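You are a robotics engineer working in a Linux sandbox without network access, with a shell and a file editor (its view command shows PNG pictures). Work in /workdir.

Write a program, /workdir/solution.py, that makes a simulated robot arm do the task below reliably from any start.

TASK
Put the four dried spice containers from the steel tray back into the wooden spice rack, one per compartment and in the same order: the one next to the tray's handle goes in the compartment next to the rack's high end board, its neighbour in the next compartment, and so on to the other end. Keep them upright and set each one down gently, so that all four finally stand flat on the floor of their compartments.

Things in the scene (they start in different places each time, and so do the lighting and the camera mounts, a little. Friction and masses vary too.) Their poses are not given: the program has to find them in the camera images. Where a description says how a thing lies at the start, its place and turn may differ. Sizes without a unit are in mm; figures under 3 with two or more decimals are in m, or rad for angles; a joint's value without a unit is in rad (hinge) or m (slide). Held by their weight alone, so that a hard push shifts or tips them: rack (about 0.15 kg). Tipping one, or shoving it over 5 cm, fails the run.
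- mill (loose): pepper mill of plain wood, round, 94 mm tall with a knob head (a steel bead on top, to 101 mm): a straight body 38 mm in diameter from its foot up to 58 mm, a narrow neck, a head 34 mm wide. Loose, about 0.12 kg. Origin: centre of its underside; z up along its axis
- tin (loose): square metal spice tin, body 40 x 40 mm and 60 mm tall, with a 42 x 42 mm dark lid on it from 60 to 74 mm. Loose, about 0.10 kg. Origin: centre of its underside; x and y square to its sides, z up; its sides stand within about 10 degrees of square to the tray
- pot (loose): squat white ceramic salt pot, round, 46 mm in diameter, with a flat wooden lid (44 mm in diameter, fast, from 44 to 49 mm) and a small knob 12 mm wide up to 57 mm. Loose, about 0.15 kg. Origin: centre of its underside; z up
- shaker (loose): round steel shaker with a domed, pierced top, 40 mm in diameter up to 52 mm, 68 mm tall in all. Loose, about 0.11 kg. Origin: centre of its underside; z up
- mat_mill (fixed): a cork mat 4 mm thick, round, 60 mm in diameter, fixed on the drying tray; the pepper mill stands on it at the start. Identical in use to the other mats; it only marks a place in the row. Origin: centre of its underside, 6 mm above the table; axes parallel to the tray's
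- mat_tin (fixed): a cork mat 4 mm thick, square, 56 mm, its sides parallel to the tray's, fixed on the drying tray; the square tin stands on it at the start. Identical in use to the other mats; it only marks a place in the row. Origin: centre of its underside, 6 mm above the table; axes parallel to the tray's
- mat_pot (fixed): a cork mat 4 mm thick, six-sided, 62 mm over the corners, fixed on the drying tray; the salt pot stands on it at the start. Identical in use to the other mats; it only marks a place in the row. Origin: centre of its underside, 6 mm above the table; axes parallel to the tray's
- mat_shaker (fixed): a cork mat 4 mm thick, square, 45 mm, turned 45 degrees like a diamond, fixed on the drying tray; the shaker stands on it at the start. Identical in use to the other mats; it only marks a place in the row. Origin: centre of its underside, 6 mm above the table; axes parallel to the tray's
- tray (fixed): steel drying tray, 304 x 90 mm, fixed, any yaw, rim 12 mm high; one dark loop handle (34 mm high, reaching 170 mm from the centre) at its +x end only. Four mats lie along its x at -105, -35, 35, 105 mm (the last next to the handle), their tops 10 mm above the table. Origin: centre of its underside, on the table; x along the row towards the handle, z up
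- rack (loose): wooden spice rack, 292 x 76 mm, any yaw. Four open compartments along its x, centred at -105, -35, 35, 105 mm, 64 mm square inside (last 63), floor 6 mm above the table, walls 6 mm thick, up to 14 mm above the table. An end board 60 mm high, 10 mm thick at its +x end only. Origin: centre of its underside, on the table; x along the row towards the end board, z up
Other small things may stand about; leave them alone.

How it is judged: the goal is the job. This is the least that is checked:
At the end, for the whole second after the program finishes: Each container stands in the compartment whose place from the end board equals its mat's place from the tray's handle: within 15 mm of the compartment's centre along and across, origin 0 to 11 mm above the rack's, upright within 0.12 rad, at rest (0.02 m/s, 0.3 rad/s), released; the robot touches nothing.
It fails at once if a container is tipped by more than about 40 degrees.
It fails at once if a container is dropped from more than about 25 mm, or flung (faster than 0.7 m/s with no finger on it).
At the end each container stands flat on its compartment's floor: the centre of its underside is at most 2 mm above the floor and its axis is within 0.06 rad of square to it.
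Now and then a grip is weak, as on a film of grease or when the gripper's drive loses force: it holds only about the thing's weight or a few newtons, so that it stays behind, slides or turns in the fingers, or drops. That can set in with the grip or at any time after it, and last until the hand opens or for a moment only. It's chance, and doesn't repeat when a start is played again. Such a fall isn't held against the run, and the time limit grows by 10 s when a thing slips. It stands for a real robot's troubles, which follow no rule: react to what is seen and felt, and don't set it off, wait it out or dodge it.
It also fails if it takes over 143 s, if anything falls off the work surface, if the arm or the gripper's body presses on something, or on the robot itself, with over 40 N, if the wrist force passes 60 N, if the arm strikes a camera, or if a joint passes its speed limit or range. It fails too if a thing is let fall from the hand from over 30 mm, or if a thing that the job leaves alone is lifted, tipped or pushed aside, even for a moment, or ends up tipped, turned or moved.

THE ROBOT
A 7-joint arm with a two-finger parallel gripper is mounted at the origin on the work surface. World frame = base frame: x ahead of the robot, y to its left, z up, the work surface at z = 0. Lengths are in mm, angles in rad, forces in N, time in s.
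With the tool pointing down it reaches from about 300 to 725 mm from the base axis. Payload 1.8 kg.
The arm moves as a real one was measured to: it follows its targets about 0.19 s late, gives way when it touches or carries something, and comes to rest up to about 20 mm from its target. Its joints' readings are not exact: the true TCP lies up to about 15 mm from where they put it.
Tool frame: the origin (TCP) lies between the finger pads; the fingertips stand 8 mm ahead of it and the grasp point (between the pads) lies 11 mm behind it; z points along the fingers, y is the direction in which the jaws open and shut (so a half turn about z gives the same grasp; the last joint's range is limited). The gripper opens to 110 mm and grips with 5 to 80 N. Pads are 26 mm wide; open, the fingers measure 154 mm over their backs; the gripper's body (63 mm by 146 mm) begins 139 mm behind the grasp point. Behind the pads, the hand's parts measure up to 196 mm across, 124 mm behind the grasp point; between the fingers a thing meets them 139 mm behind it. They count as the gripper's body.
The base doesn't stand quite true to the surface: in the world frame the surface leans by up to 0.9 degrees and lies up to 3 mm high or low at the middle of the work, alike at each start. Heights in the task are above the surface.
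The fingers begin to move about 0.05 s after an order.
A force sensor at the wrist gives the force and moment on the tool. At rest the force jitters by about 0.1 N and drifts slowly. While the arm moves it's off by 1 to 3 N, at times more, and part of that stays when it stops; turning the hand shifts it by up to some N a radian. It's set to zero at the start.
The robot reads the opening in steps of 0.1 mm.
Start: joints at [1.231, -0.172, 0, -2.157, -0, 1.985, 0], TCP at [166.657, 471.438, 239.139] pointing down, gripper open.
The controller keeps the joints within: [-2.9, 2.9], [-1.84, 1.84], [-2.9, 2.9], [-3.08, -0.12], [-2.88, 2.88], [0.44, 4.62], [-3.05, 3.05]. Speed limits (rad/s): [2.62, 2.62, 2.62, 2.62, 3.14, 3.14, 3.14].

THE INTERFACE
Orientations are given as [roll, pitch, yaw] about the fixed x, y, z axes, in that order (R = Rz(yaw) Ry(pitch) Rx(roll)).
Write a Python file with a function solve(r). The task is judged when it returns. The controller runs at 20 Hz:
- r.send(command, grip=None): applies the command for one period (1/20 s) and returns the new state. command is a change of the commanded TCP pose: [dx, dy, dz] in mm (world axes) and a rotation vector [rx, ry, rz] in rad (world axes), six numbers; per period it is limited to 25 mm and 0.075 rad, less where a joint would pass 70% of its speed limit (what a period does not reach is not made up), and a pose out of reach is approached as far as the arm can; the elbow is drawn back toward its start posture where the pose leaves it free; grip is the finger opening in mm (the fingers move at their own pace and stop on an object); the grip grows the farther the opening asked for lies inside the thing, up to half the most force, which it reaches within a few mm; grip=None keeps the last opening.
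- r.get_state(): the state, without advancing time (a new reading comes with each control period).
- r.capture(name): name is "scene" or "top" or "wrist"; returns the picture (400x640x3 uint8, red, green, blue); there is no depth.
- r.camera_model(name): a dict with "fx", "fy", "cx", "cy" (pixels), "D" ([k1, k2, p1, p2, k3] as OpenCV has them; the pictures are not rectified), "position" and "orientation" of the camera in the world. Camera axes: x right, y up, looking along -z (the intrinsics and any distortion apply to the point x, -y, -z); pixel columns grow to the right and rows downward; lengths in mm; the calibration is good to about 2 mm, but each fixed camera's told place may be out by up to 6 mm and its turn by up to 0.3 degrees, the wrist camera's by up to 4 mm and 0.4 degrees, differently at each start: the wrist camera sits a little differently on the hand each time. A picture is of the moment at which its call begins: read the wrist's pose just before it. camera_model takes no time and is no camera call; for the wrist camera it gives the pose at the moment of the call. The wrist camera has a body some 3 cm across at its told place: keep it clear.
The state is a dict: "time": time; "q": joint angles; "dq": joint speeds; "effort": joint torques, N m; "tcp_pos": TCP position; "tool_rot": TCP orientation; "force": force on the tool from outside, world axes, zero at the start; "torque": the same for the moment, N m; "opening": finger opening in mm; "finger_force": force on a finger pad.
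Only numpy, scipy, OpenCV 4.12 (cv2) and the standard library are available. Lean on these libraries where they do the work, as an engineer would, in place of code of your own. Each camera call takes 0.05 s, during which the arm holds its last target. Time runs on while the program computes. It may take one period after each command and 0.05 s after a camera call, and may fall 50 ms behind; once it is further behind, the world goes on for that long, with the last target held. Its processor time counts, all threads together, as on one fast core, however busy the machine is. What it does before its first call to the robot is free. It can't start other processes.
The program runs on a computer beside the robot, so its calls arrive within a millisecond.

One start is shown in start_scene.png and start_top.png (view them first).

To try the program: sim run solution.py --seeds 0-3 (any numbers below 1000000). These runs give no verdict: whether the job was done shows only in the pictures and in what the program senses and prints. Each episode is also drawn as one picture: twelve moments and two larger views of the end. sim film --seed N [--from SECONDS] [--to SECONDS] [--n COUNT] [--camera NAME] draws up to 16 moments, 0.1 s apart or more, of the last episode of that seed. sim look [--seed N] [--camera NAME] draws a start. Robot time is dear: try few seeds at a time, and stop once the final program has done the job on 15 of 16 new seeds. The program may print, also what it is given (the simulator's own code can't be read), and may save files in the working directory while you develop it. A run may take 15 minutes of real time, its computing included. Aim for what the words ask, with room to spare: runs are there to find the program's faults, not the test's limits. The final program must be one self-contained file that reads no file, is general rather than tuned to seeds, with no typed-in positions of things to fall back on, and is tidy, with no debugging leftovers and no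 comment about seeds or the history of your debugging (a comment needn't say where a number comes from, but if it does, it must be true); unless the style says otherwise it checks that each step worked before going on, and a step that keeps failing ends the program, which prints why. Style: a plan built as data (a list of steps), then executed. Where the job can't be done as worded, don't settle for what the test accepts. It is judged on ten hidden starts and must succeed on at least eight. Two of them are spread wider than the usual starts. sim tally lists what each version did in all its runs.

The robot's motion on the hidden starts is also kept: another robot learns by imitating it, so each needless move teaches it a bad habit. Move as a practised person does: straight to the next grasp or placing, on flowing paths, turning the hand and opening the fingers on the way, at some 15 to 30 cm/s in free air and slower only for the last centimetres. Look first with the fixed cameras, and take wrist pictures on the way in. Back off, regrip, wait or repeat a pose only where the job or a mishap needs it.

View /workdir/start_scene.png

View /workdir/start_top.png

```bash
cd /workdir; ls -la; sim --help; sim run --help; sim look --help; sim film --help; python3 -c "import numpy,scipy,cv2;print(numpy.__version__,scipy.__version__,cv2.__version__)"; nproc
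```

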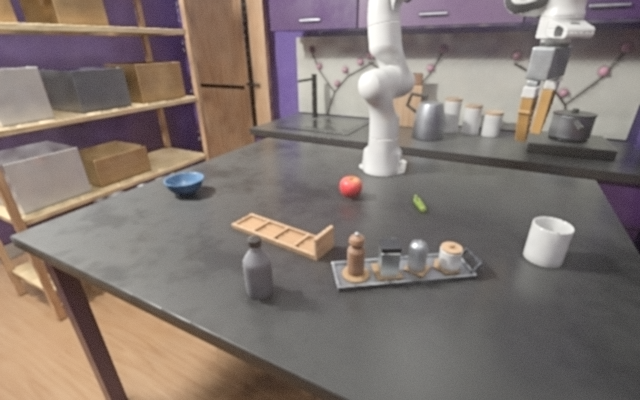

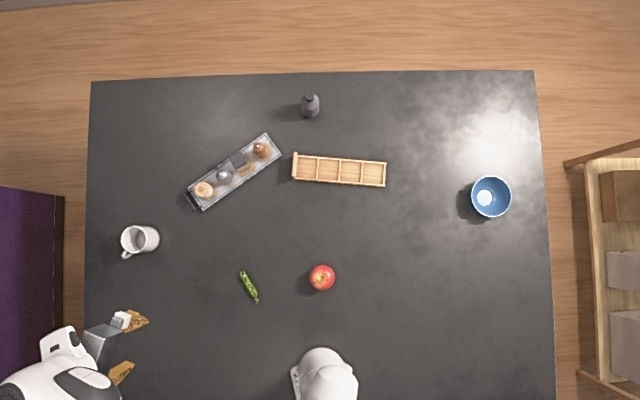

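```text
total 668
drwxr-xr-x  3 agent agent   4096 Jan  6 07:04 .
drwxr-xr-x 23 root  root    4096 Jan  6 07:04 ..
drwxr-xr-x  2 agent agent   4096 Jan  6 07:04 pics
-rw-r--r--  1 agent agent 344980 Jan  1  1970 start_scene.png
-rw-r--r--  1 agent agent 322320 Jan  1  1970 start_top.png
usage: sim [-h] {run,look,film,tally} ...

positional arguments:
  {run,look,film,tally}

options:
  -h, --help            show this help message and exit
usage: sim run [-h] [--seeds SEEDS] [--film] program

positional arguments:
  program

options:
  -h, --help     show this help message and exit
  --seeds SEEDS
  --film
usage: sim look [-h] [--seed SEED] [--camera CAMERA]

options:
  -h, --help       show this help message and exit
  --seed SEED
  --camera CAMERA
usage: sim film [-h] [--seed SEED] [--from START] [--to STOP] [--n N]
                [--camera CAMERA]

options:
  -h, --help       show this help message and exit
  --seed SEED
  --from START
  --to STOP
  --n N
  --camera CAMERA
2.3.5 1.16.1 4.12.0
4
```

```bash
cd /workdir; for s in 1 2; do sim look --seed $s; done; sim look --seed 1 --camera wrist; ls pics; sim tally
```

```text
picture: /workdir/pics/look_1.png
picture: /workdir/pics/look_2.png
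picture: /workdir/pics/look_3.png
look_1.png
look_2.png
look_3.png
no runs yet
```

View /workdir/pics/look_1.png

View /workdir/pics/look_2.png

View /workdir/pics/look_3.png

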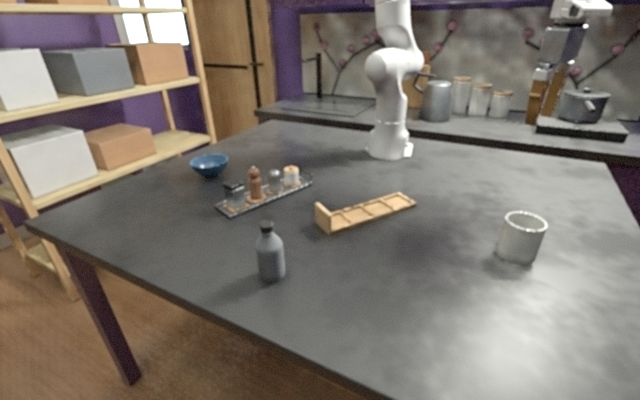

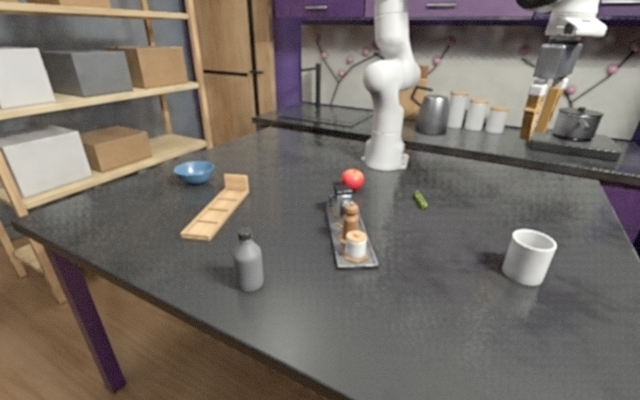

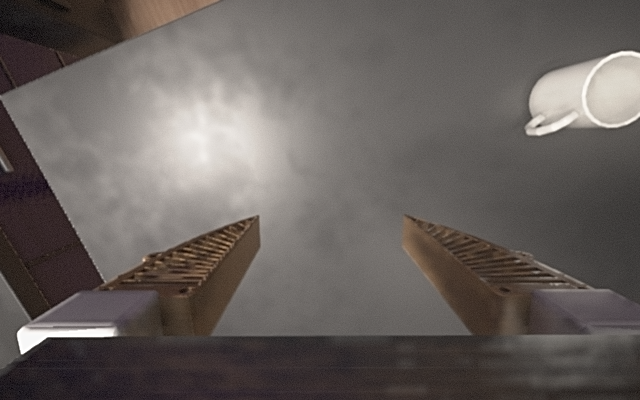

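```bash
cd /workdir; mkdir -p data dev; cat > dev/grab.py <<'E'
import pickle, os, numpy as np
def solve(r):
    d={'state':r.get_state()}
    for n in ('top','scene','wrist'):
        d[n+'_m']=r.camera_model(n); d[n]=r.capture(n)
    k=len([f for f in os.listdir('/workdir/data') if f.startswith('g')])
    pickle.dump(d,open('/workdir/data/g%02d.pkl'%k,'wb'))
    print(k,d['state']); 
    for n in ('top','scene','wrist'): print(n,d[n+'_m'])
E
time sim run dev/grab.py --seeds 0-1; ls data pics
```

```text
seed 0: ran (1.45 s)
  peaks (forces smoothed over 0.04 s; joint_speed as a share of its limit): {'wrist_N': 0.03, 'joint_speed': 0.0}
  printed:
    1 {'time': 0.0, 'q': array([ 1.23097315e+00, -1.71692327e-01,  5.08154650e-05, -2.15883312e+00,
           -4.95646752e-08,  1.98533726e+00,  5.02340632e-05]), 'dq': array([-0.00135485, -0.00096316, -0.00146652, -0.00015865,  0.00056746,
            0.00180503,  0.00016758]), 'effort': array([ -0.07617788, -27.36361502,  -0.16488216,  25.31257853,
             0.75648306,   2.64996226,   0.13190644]), 'tcp_pos': array([166.3858733 , 470.70336083, 238.14589666]), 'tool_rot': array([3.14158384e+00, 1.80353439e-03, 1.23097299e+00]), 'force': array([0., 0., 0.]), 'torque': array([-0.00313207, -0.00202594, -0.00471114]), 'finger_force': 0.0, 'opening': 110.464}
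    top {'fx': 382.3088421593428, 'fy': 382.3088421593428, 'cx': 315.74891703099104, 'cy': 198.7145895761943, 'D': array([-0.07742319,  0.        ,  0.        ,  0.        ,  0.        ]), 'position': array([ 428.14772838,  -24.86051876, 1192.43194421]), 'orientation': array([ 0.0702841 ,  0.0078155 , -1.55967626])}
    scene {'fx': 331.1729017523329, 'fy': 331.1729017523329, 'cx': 321.0695346919603, 'cy': 202.1287904905835, 'D': array([-0.00459036,  0.        ,  0.        ,  0.        ,  0.        ]), 'position': array([1258.05412908,  350.56852991,  477.79565518]), 'orientation': array([ 1.08483697, -0.0136478 ,  2.03299268])}
    wrist {'fx': 297.21837249256924, 'fy': 297.21837249256924, 'cx': 319.14273241514474, 'cy': 201.81035859403946, 'D': array([-0.00145006,  0.        ,  0.        ,  0.        ,  0.        ]), 'position': array([175.90331785, 537.25939742, 450.37675329]), 'orientation': array([-0.20248468,  0.00074638, -0.33995705])}
seed 1: ran (1.45 s)
  peaks (forces smoothed over 0.04 s; joint_speed as a share of its limit): {'wrist_N': 0.03, 'joint_speed': 0.0}
  printed:
    0 {'time': 0.0, 'q': array([ 1.23100531e+00, -1.71662854e-01,  5.96460311e-06, -2.15886514e+00,
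            9.03541922e-06,  1.98542233e+00, -1.33337788e-05]), 'dq': array([-0.00115289, -0.00045025,  0.00116844,  0.00103613,  0.00074082,
            0.0007567 ,  0.00056325]), 'effort': array([ -0.06855649, -27.30690468,  -0.13761943,  25.38008585,
             0.80699992,   2.67174301,   0.13101851]), 'tcp_pos': array([166.39272284, 470.71442062, 238.12350777]), 'tool_rot': array([-3.14158539e+00,  1.77995397e-03,  1.23102088e+00]), 'force': array([0., 0., 0.]), 'torque': array([ 0.004649  , -0.01063669,  0.00314697]), 'finger_force': 0.0, 'opening': 110.464}
    top {'fx': 382.3088421593428, 'fy': 382.3088421593428, 'cx': 315.74891703099104, 'cy': 198.7145895761943, 'D': array([-0.07742319,  0.        ,  0.        ,  0.        ,  0.        ]), 'position': array([ 427.53368246,   -4.06059846, 1174.46121196]), 'orientation': array([ 0.07265026, -0.01815031, -1.55650899])}
    scene {'fx': 331.1729017523329, 'fy': 331.1729017523329, 'cx': 321.0695346919603, 'cy': 202.1287904905835, 'D': array([-0.00459036,  0.        ,  0.        ,  0.        ,  0.        ]), 'position': array([1242.20424367,  371.31317754,  478.35304695]), 'orientation': array([1.06155334, 0.01317641, 2.06460233])}
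    wrist {'fx': 297.21837249256924, 'fy': 297.21837249256924, 'cx': 319.14273241514474, 'cy': 201.81035859403946, 'D': array([-0.00145006,  0.        ,  0.        ,  0.        ,  0.        ]), 'position': array([175.89982141, 537.26075222, 450.38246912]), 'orientation': array([-0.20248468,  0.00074638, -0.33995705])}
2 run
data:
g00.pkl
g01.pkl

pics:
look_1.png
look_2.png
look_3.png

real	0m2.703s
user	0m0.028s
sys	0m0.005s
```

```bash
cd /workdir; rm data/*; cat > dev/grab.py <<'E'
import pickle, os, numpy as np
def solve(r):
    d={'state':r.get_state()}
    for n in ('top','scene','wrist'):
        d[n+'_m']=r.camera_model(n); d[n]=r.capture(n)
    k='%d'%abs(d['top_m']['position'][2]*1000)
    pickle.dump(d,open('/workdir/data/g%s.pkl'%k,'wb'))
    print('ID',k)
E
sim run dev/grab.py --seeds 0-23 > dev/grab.log; grep -E "^seed|ID" dev/grab.log | paste - - | awk '{gsub(":","",$2); system("mv data/g"$NF".pkl data/s"$2".pkl")}'; ls data
cat > dev/mont.py <<'E'
import pickle,cv2,numpy as np
for k in range(2):
    ims=[pickle.load(open(f'data/s{i}.pkl','rb'))['top'][40:340,70:570] for i in range(12*k,12*k+12)]
    cv2.imwrite(f'pics/m{k}.png',np.vstack([np.hstack(ims[i*3:i*3+3]) for i in range(4)])[...,::-1])
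E
python3 dev/mont.py
```

View /workdir/pics/m0.png

View /workdir/pics/m1.png

```text
s0.pkl
s1.pkl
s10.pkl
s11.pkl
s12.pkl
s13.pkl
s14.pkl
s15.pkl
s16.pkl
s17.pkl
s18.pkl
s19.pkl
s2.pkl
s20.pkl
s21.pkl
s22.pkl
s23.pkl
s3.pkl
s4.pkl
s5.pkl
s6.pkl
s7.pkl
s8.pkl
s9.pkl
```

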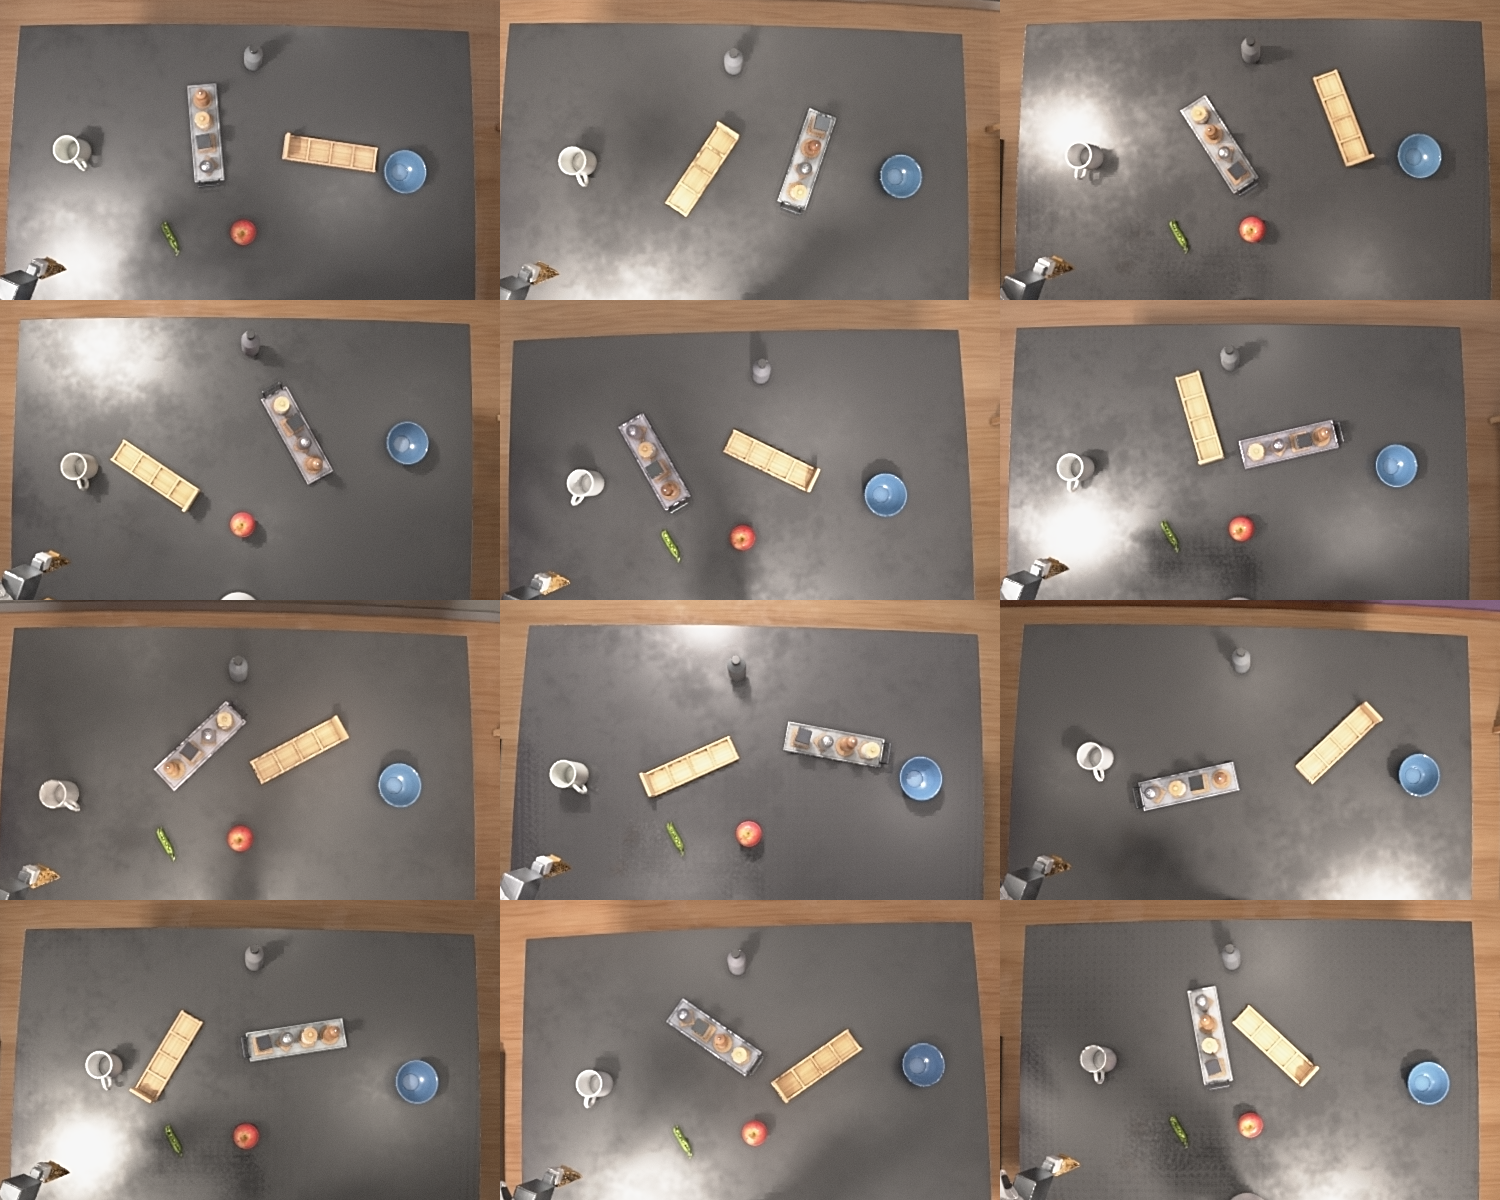

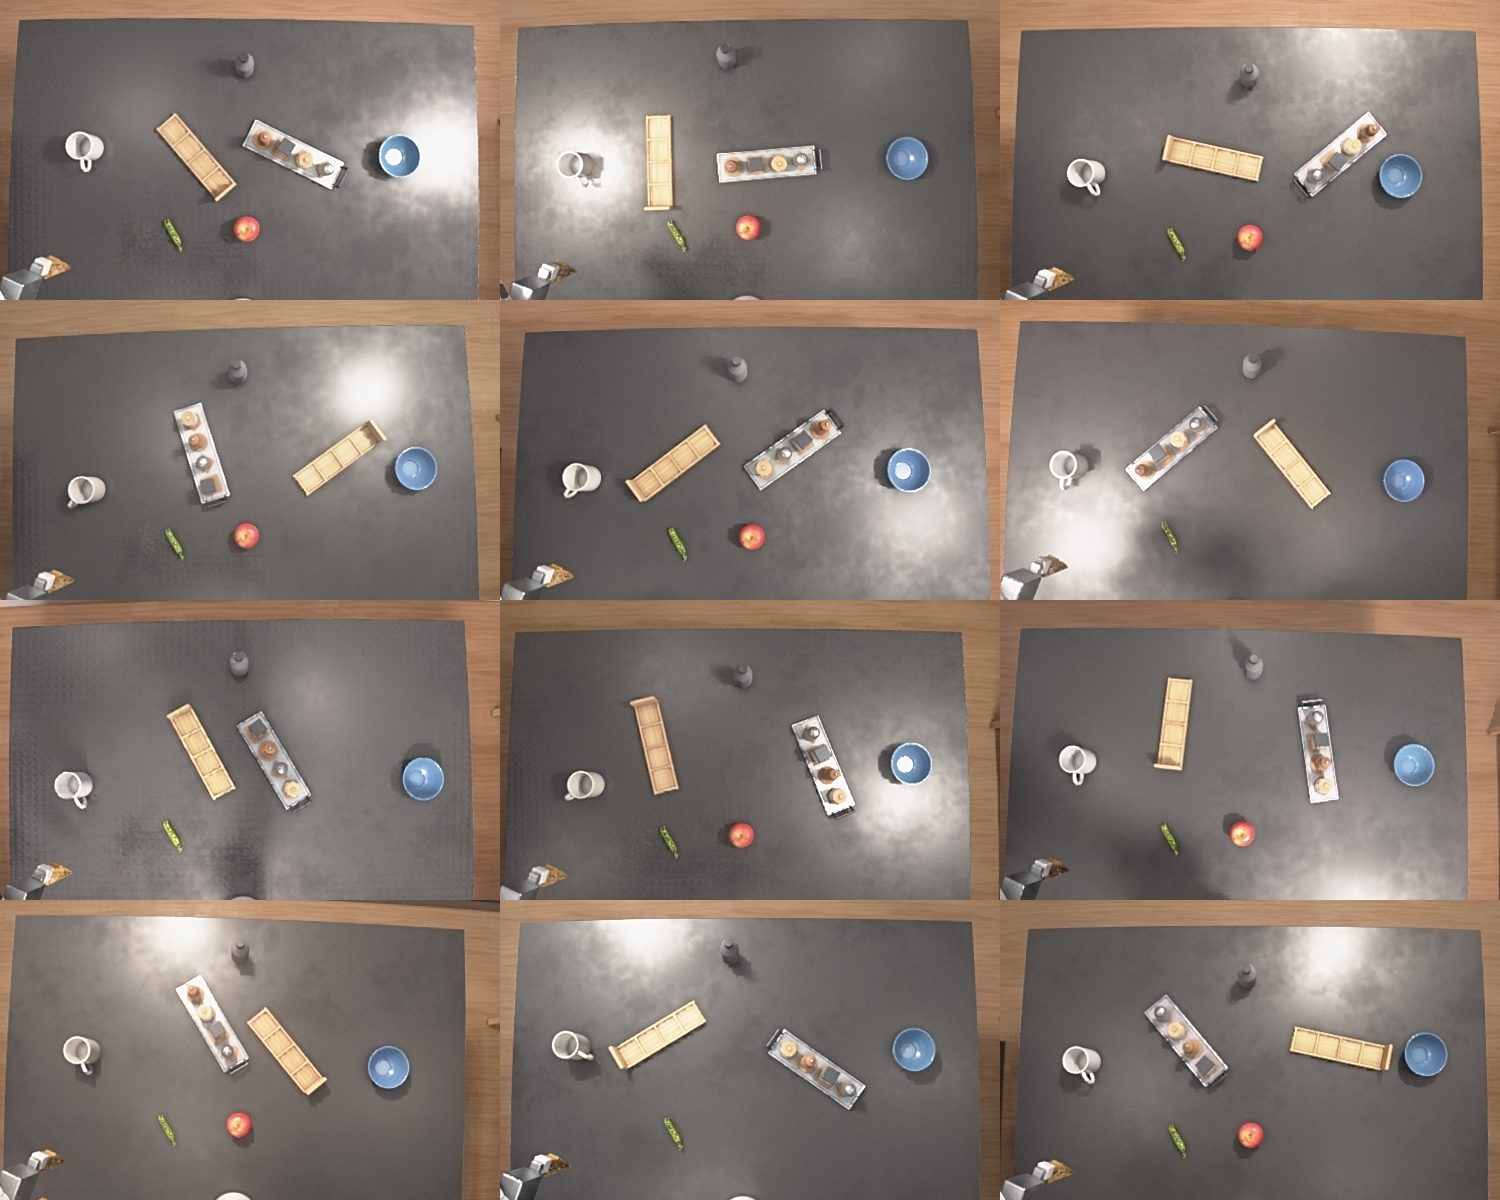

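```bash
cd /workdir; cat > dev/geo.py <<'E'
import numpy as np, cv2, pickle
from scipy.spatial.transform import Rotation as Rot
def load(i): return pickle.load(open(f'/workdir/data/s{i}.pkl','rb'))
def proj(m,P):
    R=Rot.from_euler('xyz',m['orientation']).as_matrix()*[1,-1,-1]
    c=(P-m['position'])@R; x=c[...,:2]/c[...,2:]
    x=x*(1+m['D'][0]*(x**2).sum(-1,keepdims=True))
    return x*[m['fx'],m['fy']]+[m['cx'],m['cy']]
E
cat > dev/z.py <<'E'
from geo import *
o=[]
for i in (0,4,9,13):
    d=load(i)
    X,Y=np.meshgrid(np.arange(850,250,-1.2),np.arange(450,-450,-1.2),indexing='ij')
    uv=proj(d['top_m'],np.stack([X,Y,0*X+10],-1)).astype('f4')
    o.append(np.hstack([cv2.remap(d['top'],uv[...,0],uv[...,1],cv2.INTER_CUBIC),cv2.resize(d['scene'][130:330,150:510],(900,500),interpolation=cv2.INTER_CUBIC)]))
cv2.imwrite('/workdir/pics/a.png',np.vstack(o)[...,::-1])
E
python3 dev/z.py
```

View /workdir/pics/a.png

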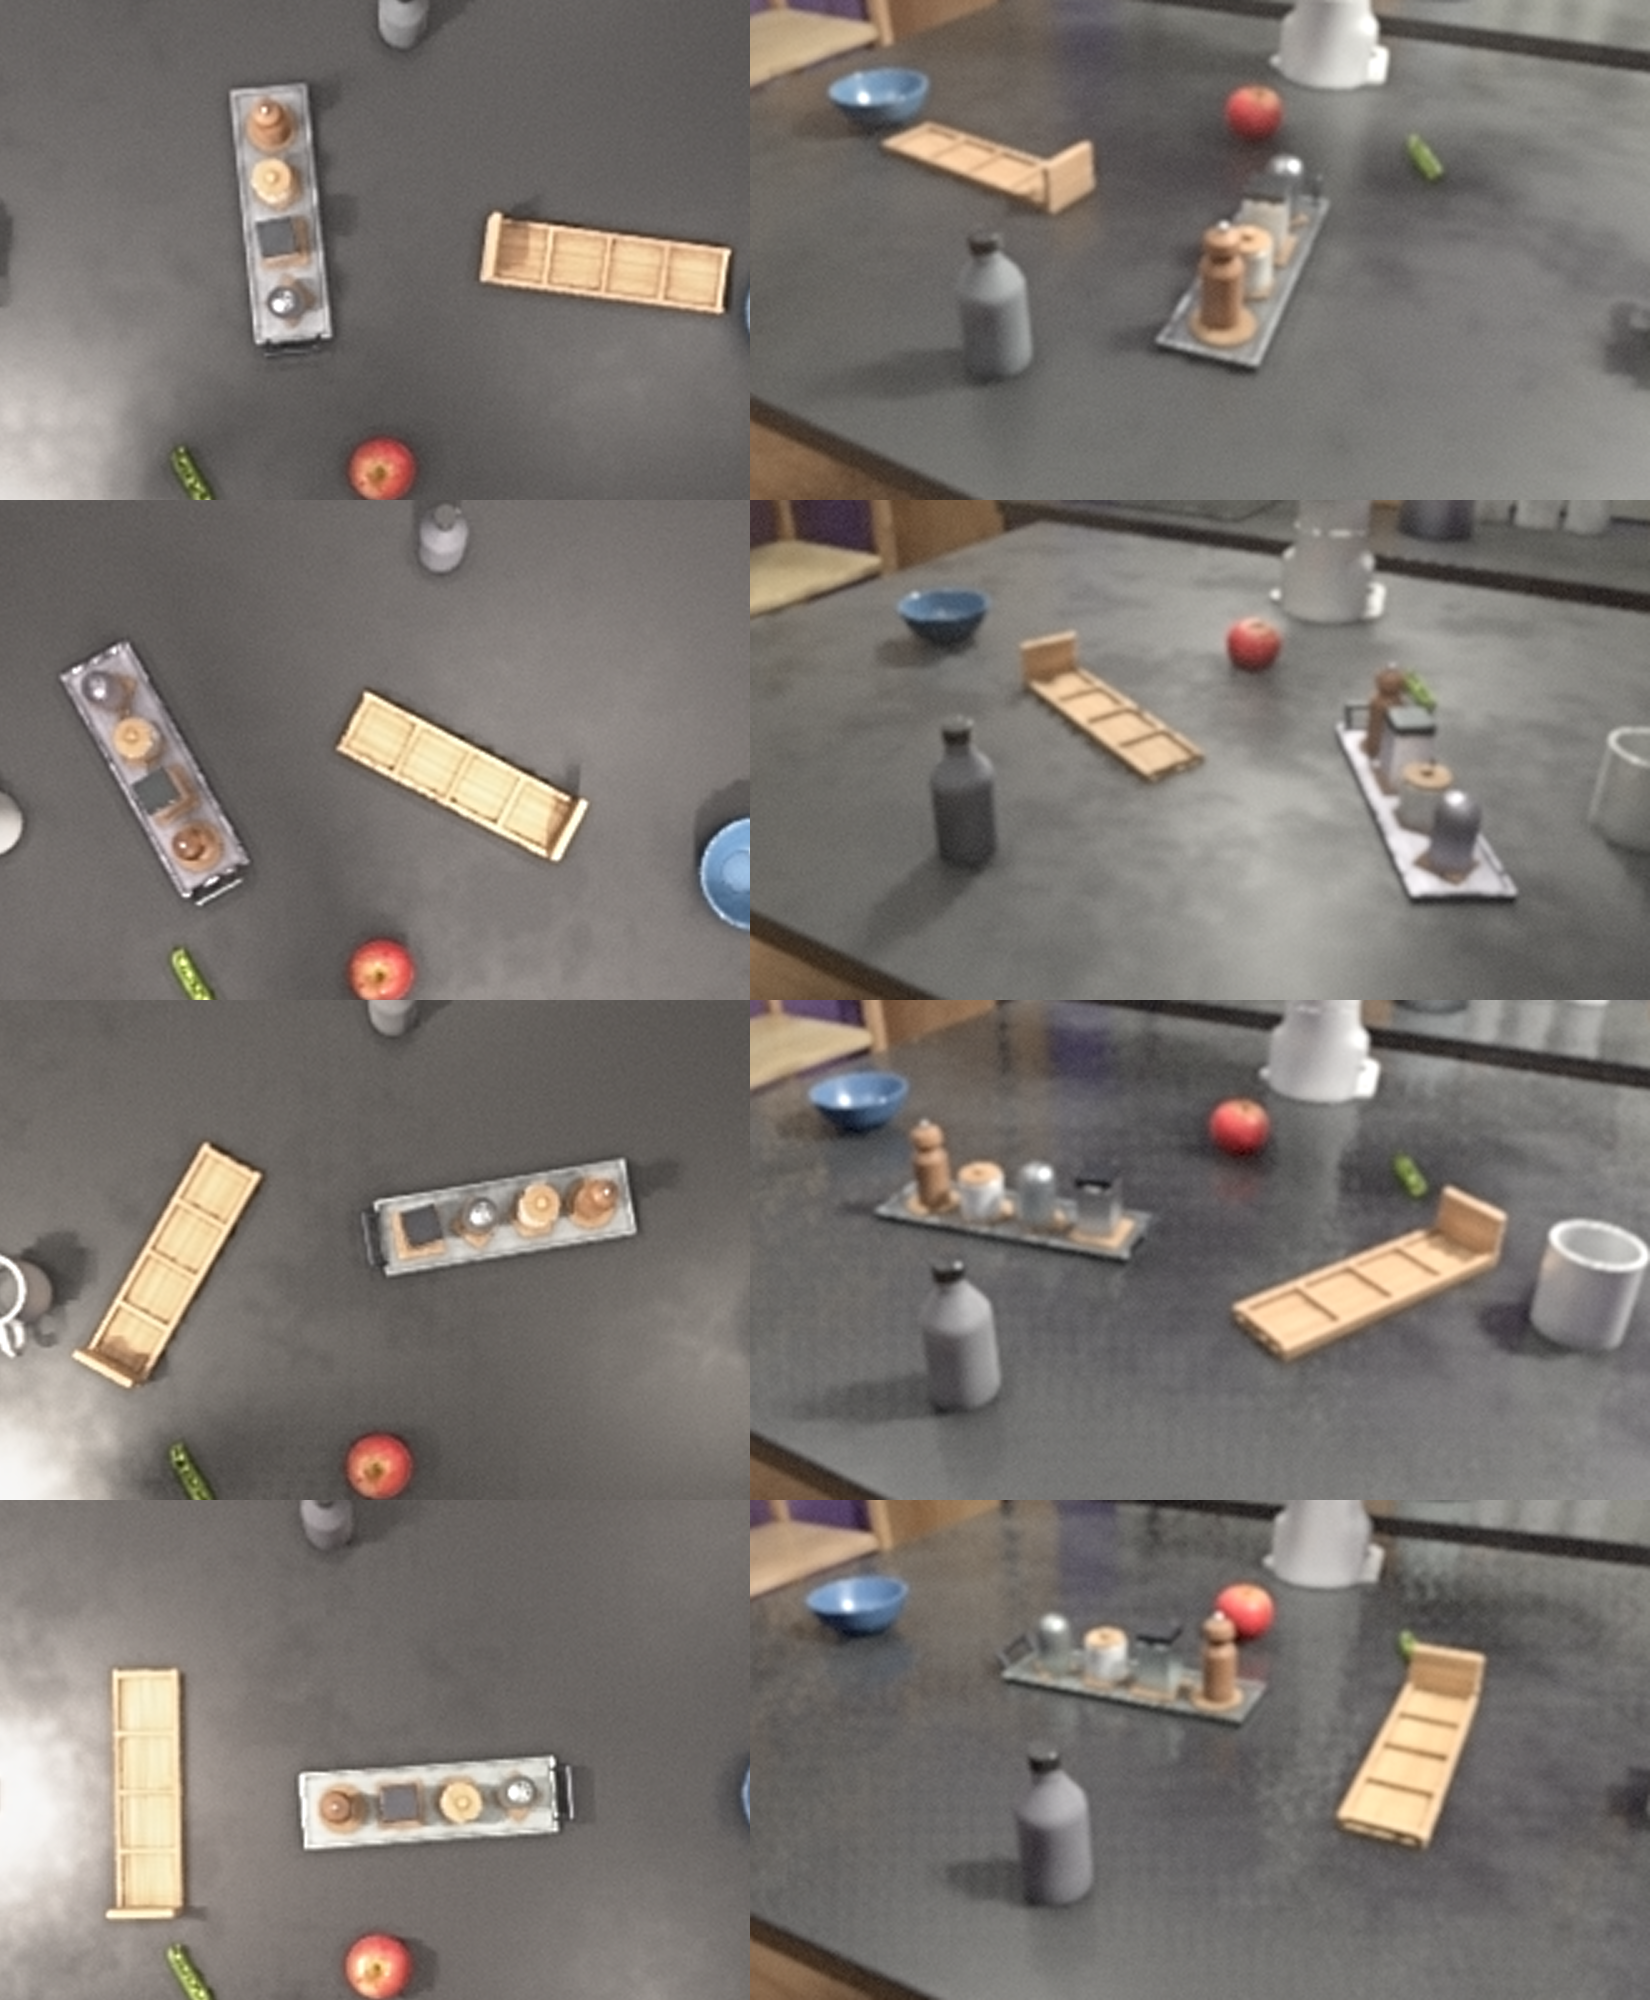

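```bash
cd /workdir; cat > dev/det0.py <<'E'
from geo import *
import time
RES=3.0
def ortho(img,m,c,yaw,hx,hy,z,res=RES):
    X,Y=np.meshgrid(np.arange(-hx,hx+.1,res),np.arange(-hy,hy+.1,res))
    cs,sn=np.cos(yaw),np.sin(yaw)
    uv=proj(m,np.stack([c[0]+cs*X-sn*Y,c[1]+sn*X+cs*Y,0*X+z],-1)).astype('f4')
    return cv2.remap(img,uv[...,0],uv[...,1],cv2.INTER_LINEAR,borderMode=cv2.BORDER_REPLICATE)
def wood(im):
    f=im.astype('f4'); r,g,b=f[...,0],f[...,1],f[...,2]
    return np.minimum(r-b,2.5*(g-b))/(r+20)
def sweep(chs,score):
    n=chs.shape[0]; best=(-1e9,)
    for a in np.arange(0,180,3):
        M=cv2.getRotationMatrix2D(((n-1)/2,)*2,a,1)
        s=score(cv2.warpAffine(chs,M,(n,n)))
        _,v,_,loc=cv2.minMaxLoc(s)
        if v>best[0]: best=(v,cv2.invertAffineTransform(M)@[*loc,1],np.radians(a))
    return best[0],(best[1]-(n-1)/2)*RES,best[2]
def box(im,l,w): return cv2.blur(im,(int(l/RES)//2*2+1,int(w/RES)//2*2+1))
def sh(im,dx,dy): return np.roll(im,(-round(dy/RES),-round(dx/RES)),(0,1))
def detect(d):
    C=np.array([500,0.]); H=540
    o=ortho(d['top'],d['top_m'],C,0,H,H,12)
    w=np.clip((wood(o)-.08)/.1,0,1)
    X,Y=np.meshgrid(np.arange(-H,H+.1,RES)+500,np.arange(-H,H+.1,RES))
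    ok=(np.hypot(X,Y)<900)&(X>150)&(X<880)
    w=w*ok
    v,c,a=sweep(w,lambda im:2*box(im,292,76)-1.6*box(im,316,100))
    rack=(C+c,a,v)
    g=np.log(cv2.GaussianBlur(o.astype('f4').mean(2),(0,0),.7)+20)
    u=(X-rack[0][0])*np.cos(a)+(Y-rack[0][1])*np.sin(a); t=-(X-rack[0][0])*np.sin(a)+(Y-rack[0][1])*np.cos(a)
    free=ok&~((abs(u)<160)&(abs(t)<48))
    def sc(im):
        g,f,w=cv2.split(im)
        gy=np.minimum(abs(cv2.Sobel(g,-1,0,1)),.8)*f; gx=np.minimum(abs(cv2.Sobel(g,-1,1,0)),.8)*f
        L=box(gy-gx,300,9); E=box(gx-gy,9,84)
        return np.minimum(sh(L,0,45),sh(L,0,-45))+.25*(sh(E,152,0)+sh(E,-152,0))+box(w,264,54)
    v,c,a=sweep(cv2.merge([g,free.astype('f4'),(w*free).astype('f4')]),sc)
    return rack,(C+c,a,v)
if __name__=='__main__':
    out=[]
    for i in range(24):
        d=load(i); t=time.time(); r,tr=detect(d); print(i,np.round([*r[0],*r[1:],*tr[0],*tr[1:]],2),round(time.time()-t,2))
        out.append(np.hstack([ortho(d['top'],d['top_m'],q[0],q[1],200,65,12,1) for q in (r,tr)]))
    cv2.imwrite('/workdir/pics/a.png',np.hstack([np.vstack(out[:12]),np.vstack(out[12:])])[...,::-1])
E
python3 dev/det0.py
```

View /workdir/pics/a.png

```text
0 [ 5.2156e+02 -2.8280e+02  1.4700e+00  6.2000e-01  5.9376e+02  1.1242e+02
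  1.0000e-01  1.3800e+00] 0.25
1 [ 496.18  109.79    2.57    0.61  516.78 -210.49    2.83    1.36] 0.2
2 [ 6.1376e+02 -2.7125e+02  3.7000e-01  6.1000e-01  5.5022e+02  9.3420e+01
  5.8000e-01  1.4100e+00] 0.21
3 [ 4.3789e+02  2.5138e+02  9.9000e-01  6.3000e-01  5.6852e+02 -1.7868e+02
  5.2000e-01  1.2900e+00] 0.2
4 [ 5.3010e+02 -9.9510e+01  1.1000e+00  6.4000e-01  5.2710e+02  2.6506e+02
  5.2000e-01  1.2100e+00] 0.2
5 [ 6.3205e+02  1.0992e+02  2.6000e-01  6.3000e-01  5.4898e+02 -1.5828e+02
  1.7800e+00  1.4400e+00] 0.21
6 [ 5.6102e+02 -1.6569e+02  2.0900e+00  5.5000e-01  5.6576e+02  1.1667e+02
  2.3600e+00  1.3400e+00] 0.21
7 [ 478.65  160.84    2.04    0.57  563.82 -268.29    1.41    1.32] 0.21
8 [ 578.49 -328.8     2.36    0.61  421.54  165.33    1.83    1.39] 0.18
9 [ 535.25  229.06    2.62    0.62  591.47 -155.61    1.73    1.5 ] 0.17
10 [ 497.52 -205.5     2.15    0.61  585.3   112.31    0.94    1.38] 0.19
11 [ 5.4079e+02 -8.9200e+01  8.4000e-01  5.6000e-01  5.6014e+02  1.1887e+02
  1.6000e-01  1.3400e+00] 0.17
12 [ 516.47  152.08    0.73    0.63  515.75 -141.65    1.15    1.3 ] 0.18
13 [509.   282.     0.     0.58 485.32 -63.86   1.62   1.51] 0.18
14 [ 511.78   98.71    1.36    0.62  542.46 -286.02    2.25    1.34] 0.15
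15 [ 5.1900e+02 -2.8814e+02  2.1500e+00  6.2000e-01  5.4372e+02  1.2663e+02
  2.6000e-01  1.2900e+00] 0.15
16 [ 500.12  244.83    2.2     0.62  544.71 -138.09    2.2     1.19] 0.15
17 [ 507.02 -156.45    0.68    0.62  530.72  221.43    2.3     1.36] 0.14
18 [ 5.1931e+02  1.0748e+02  4.7000e-01  6.3000e-01  4.9673e+02 -1.0234e+02
  5.2000e-01  1.2700e+00] 0.16
19 [ 5.5768e+02  2.4839e+02  2.6000e-01  6.1000e-01  5.0694e+02 -2.6084e+02
  3.7000e-01  1.0700e+00] 0.19
20 [ 6.4051e+02  2.1750e+02  3.0400e+00  6.2000e-01  5.4285e+02 -2.5139e+02
  1.6000e-01  1.3200e+00] 0.19
21 [ 5.2068e+02 -1.6855e+02  6.8000e-01  5.7000e-01  6.1008e+02  8.9370e+01
  5.8000e-01  1.3900e+00] 0.19
22 [ 542.69  274.06    2.09    0.58  456.66 -228.08    0.94    1.31] 0.19
23 [ 544.44 -267.08    1.36    0.63  576.14  196.77    0.68    1.14] 0.18
```

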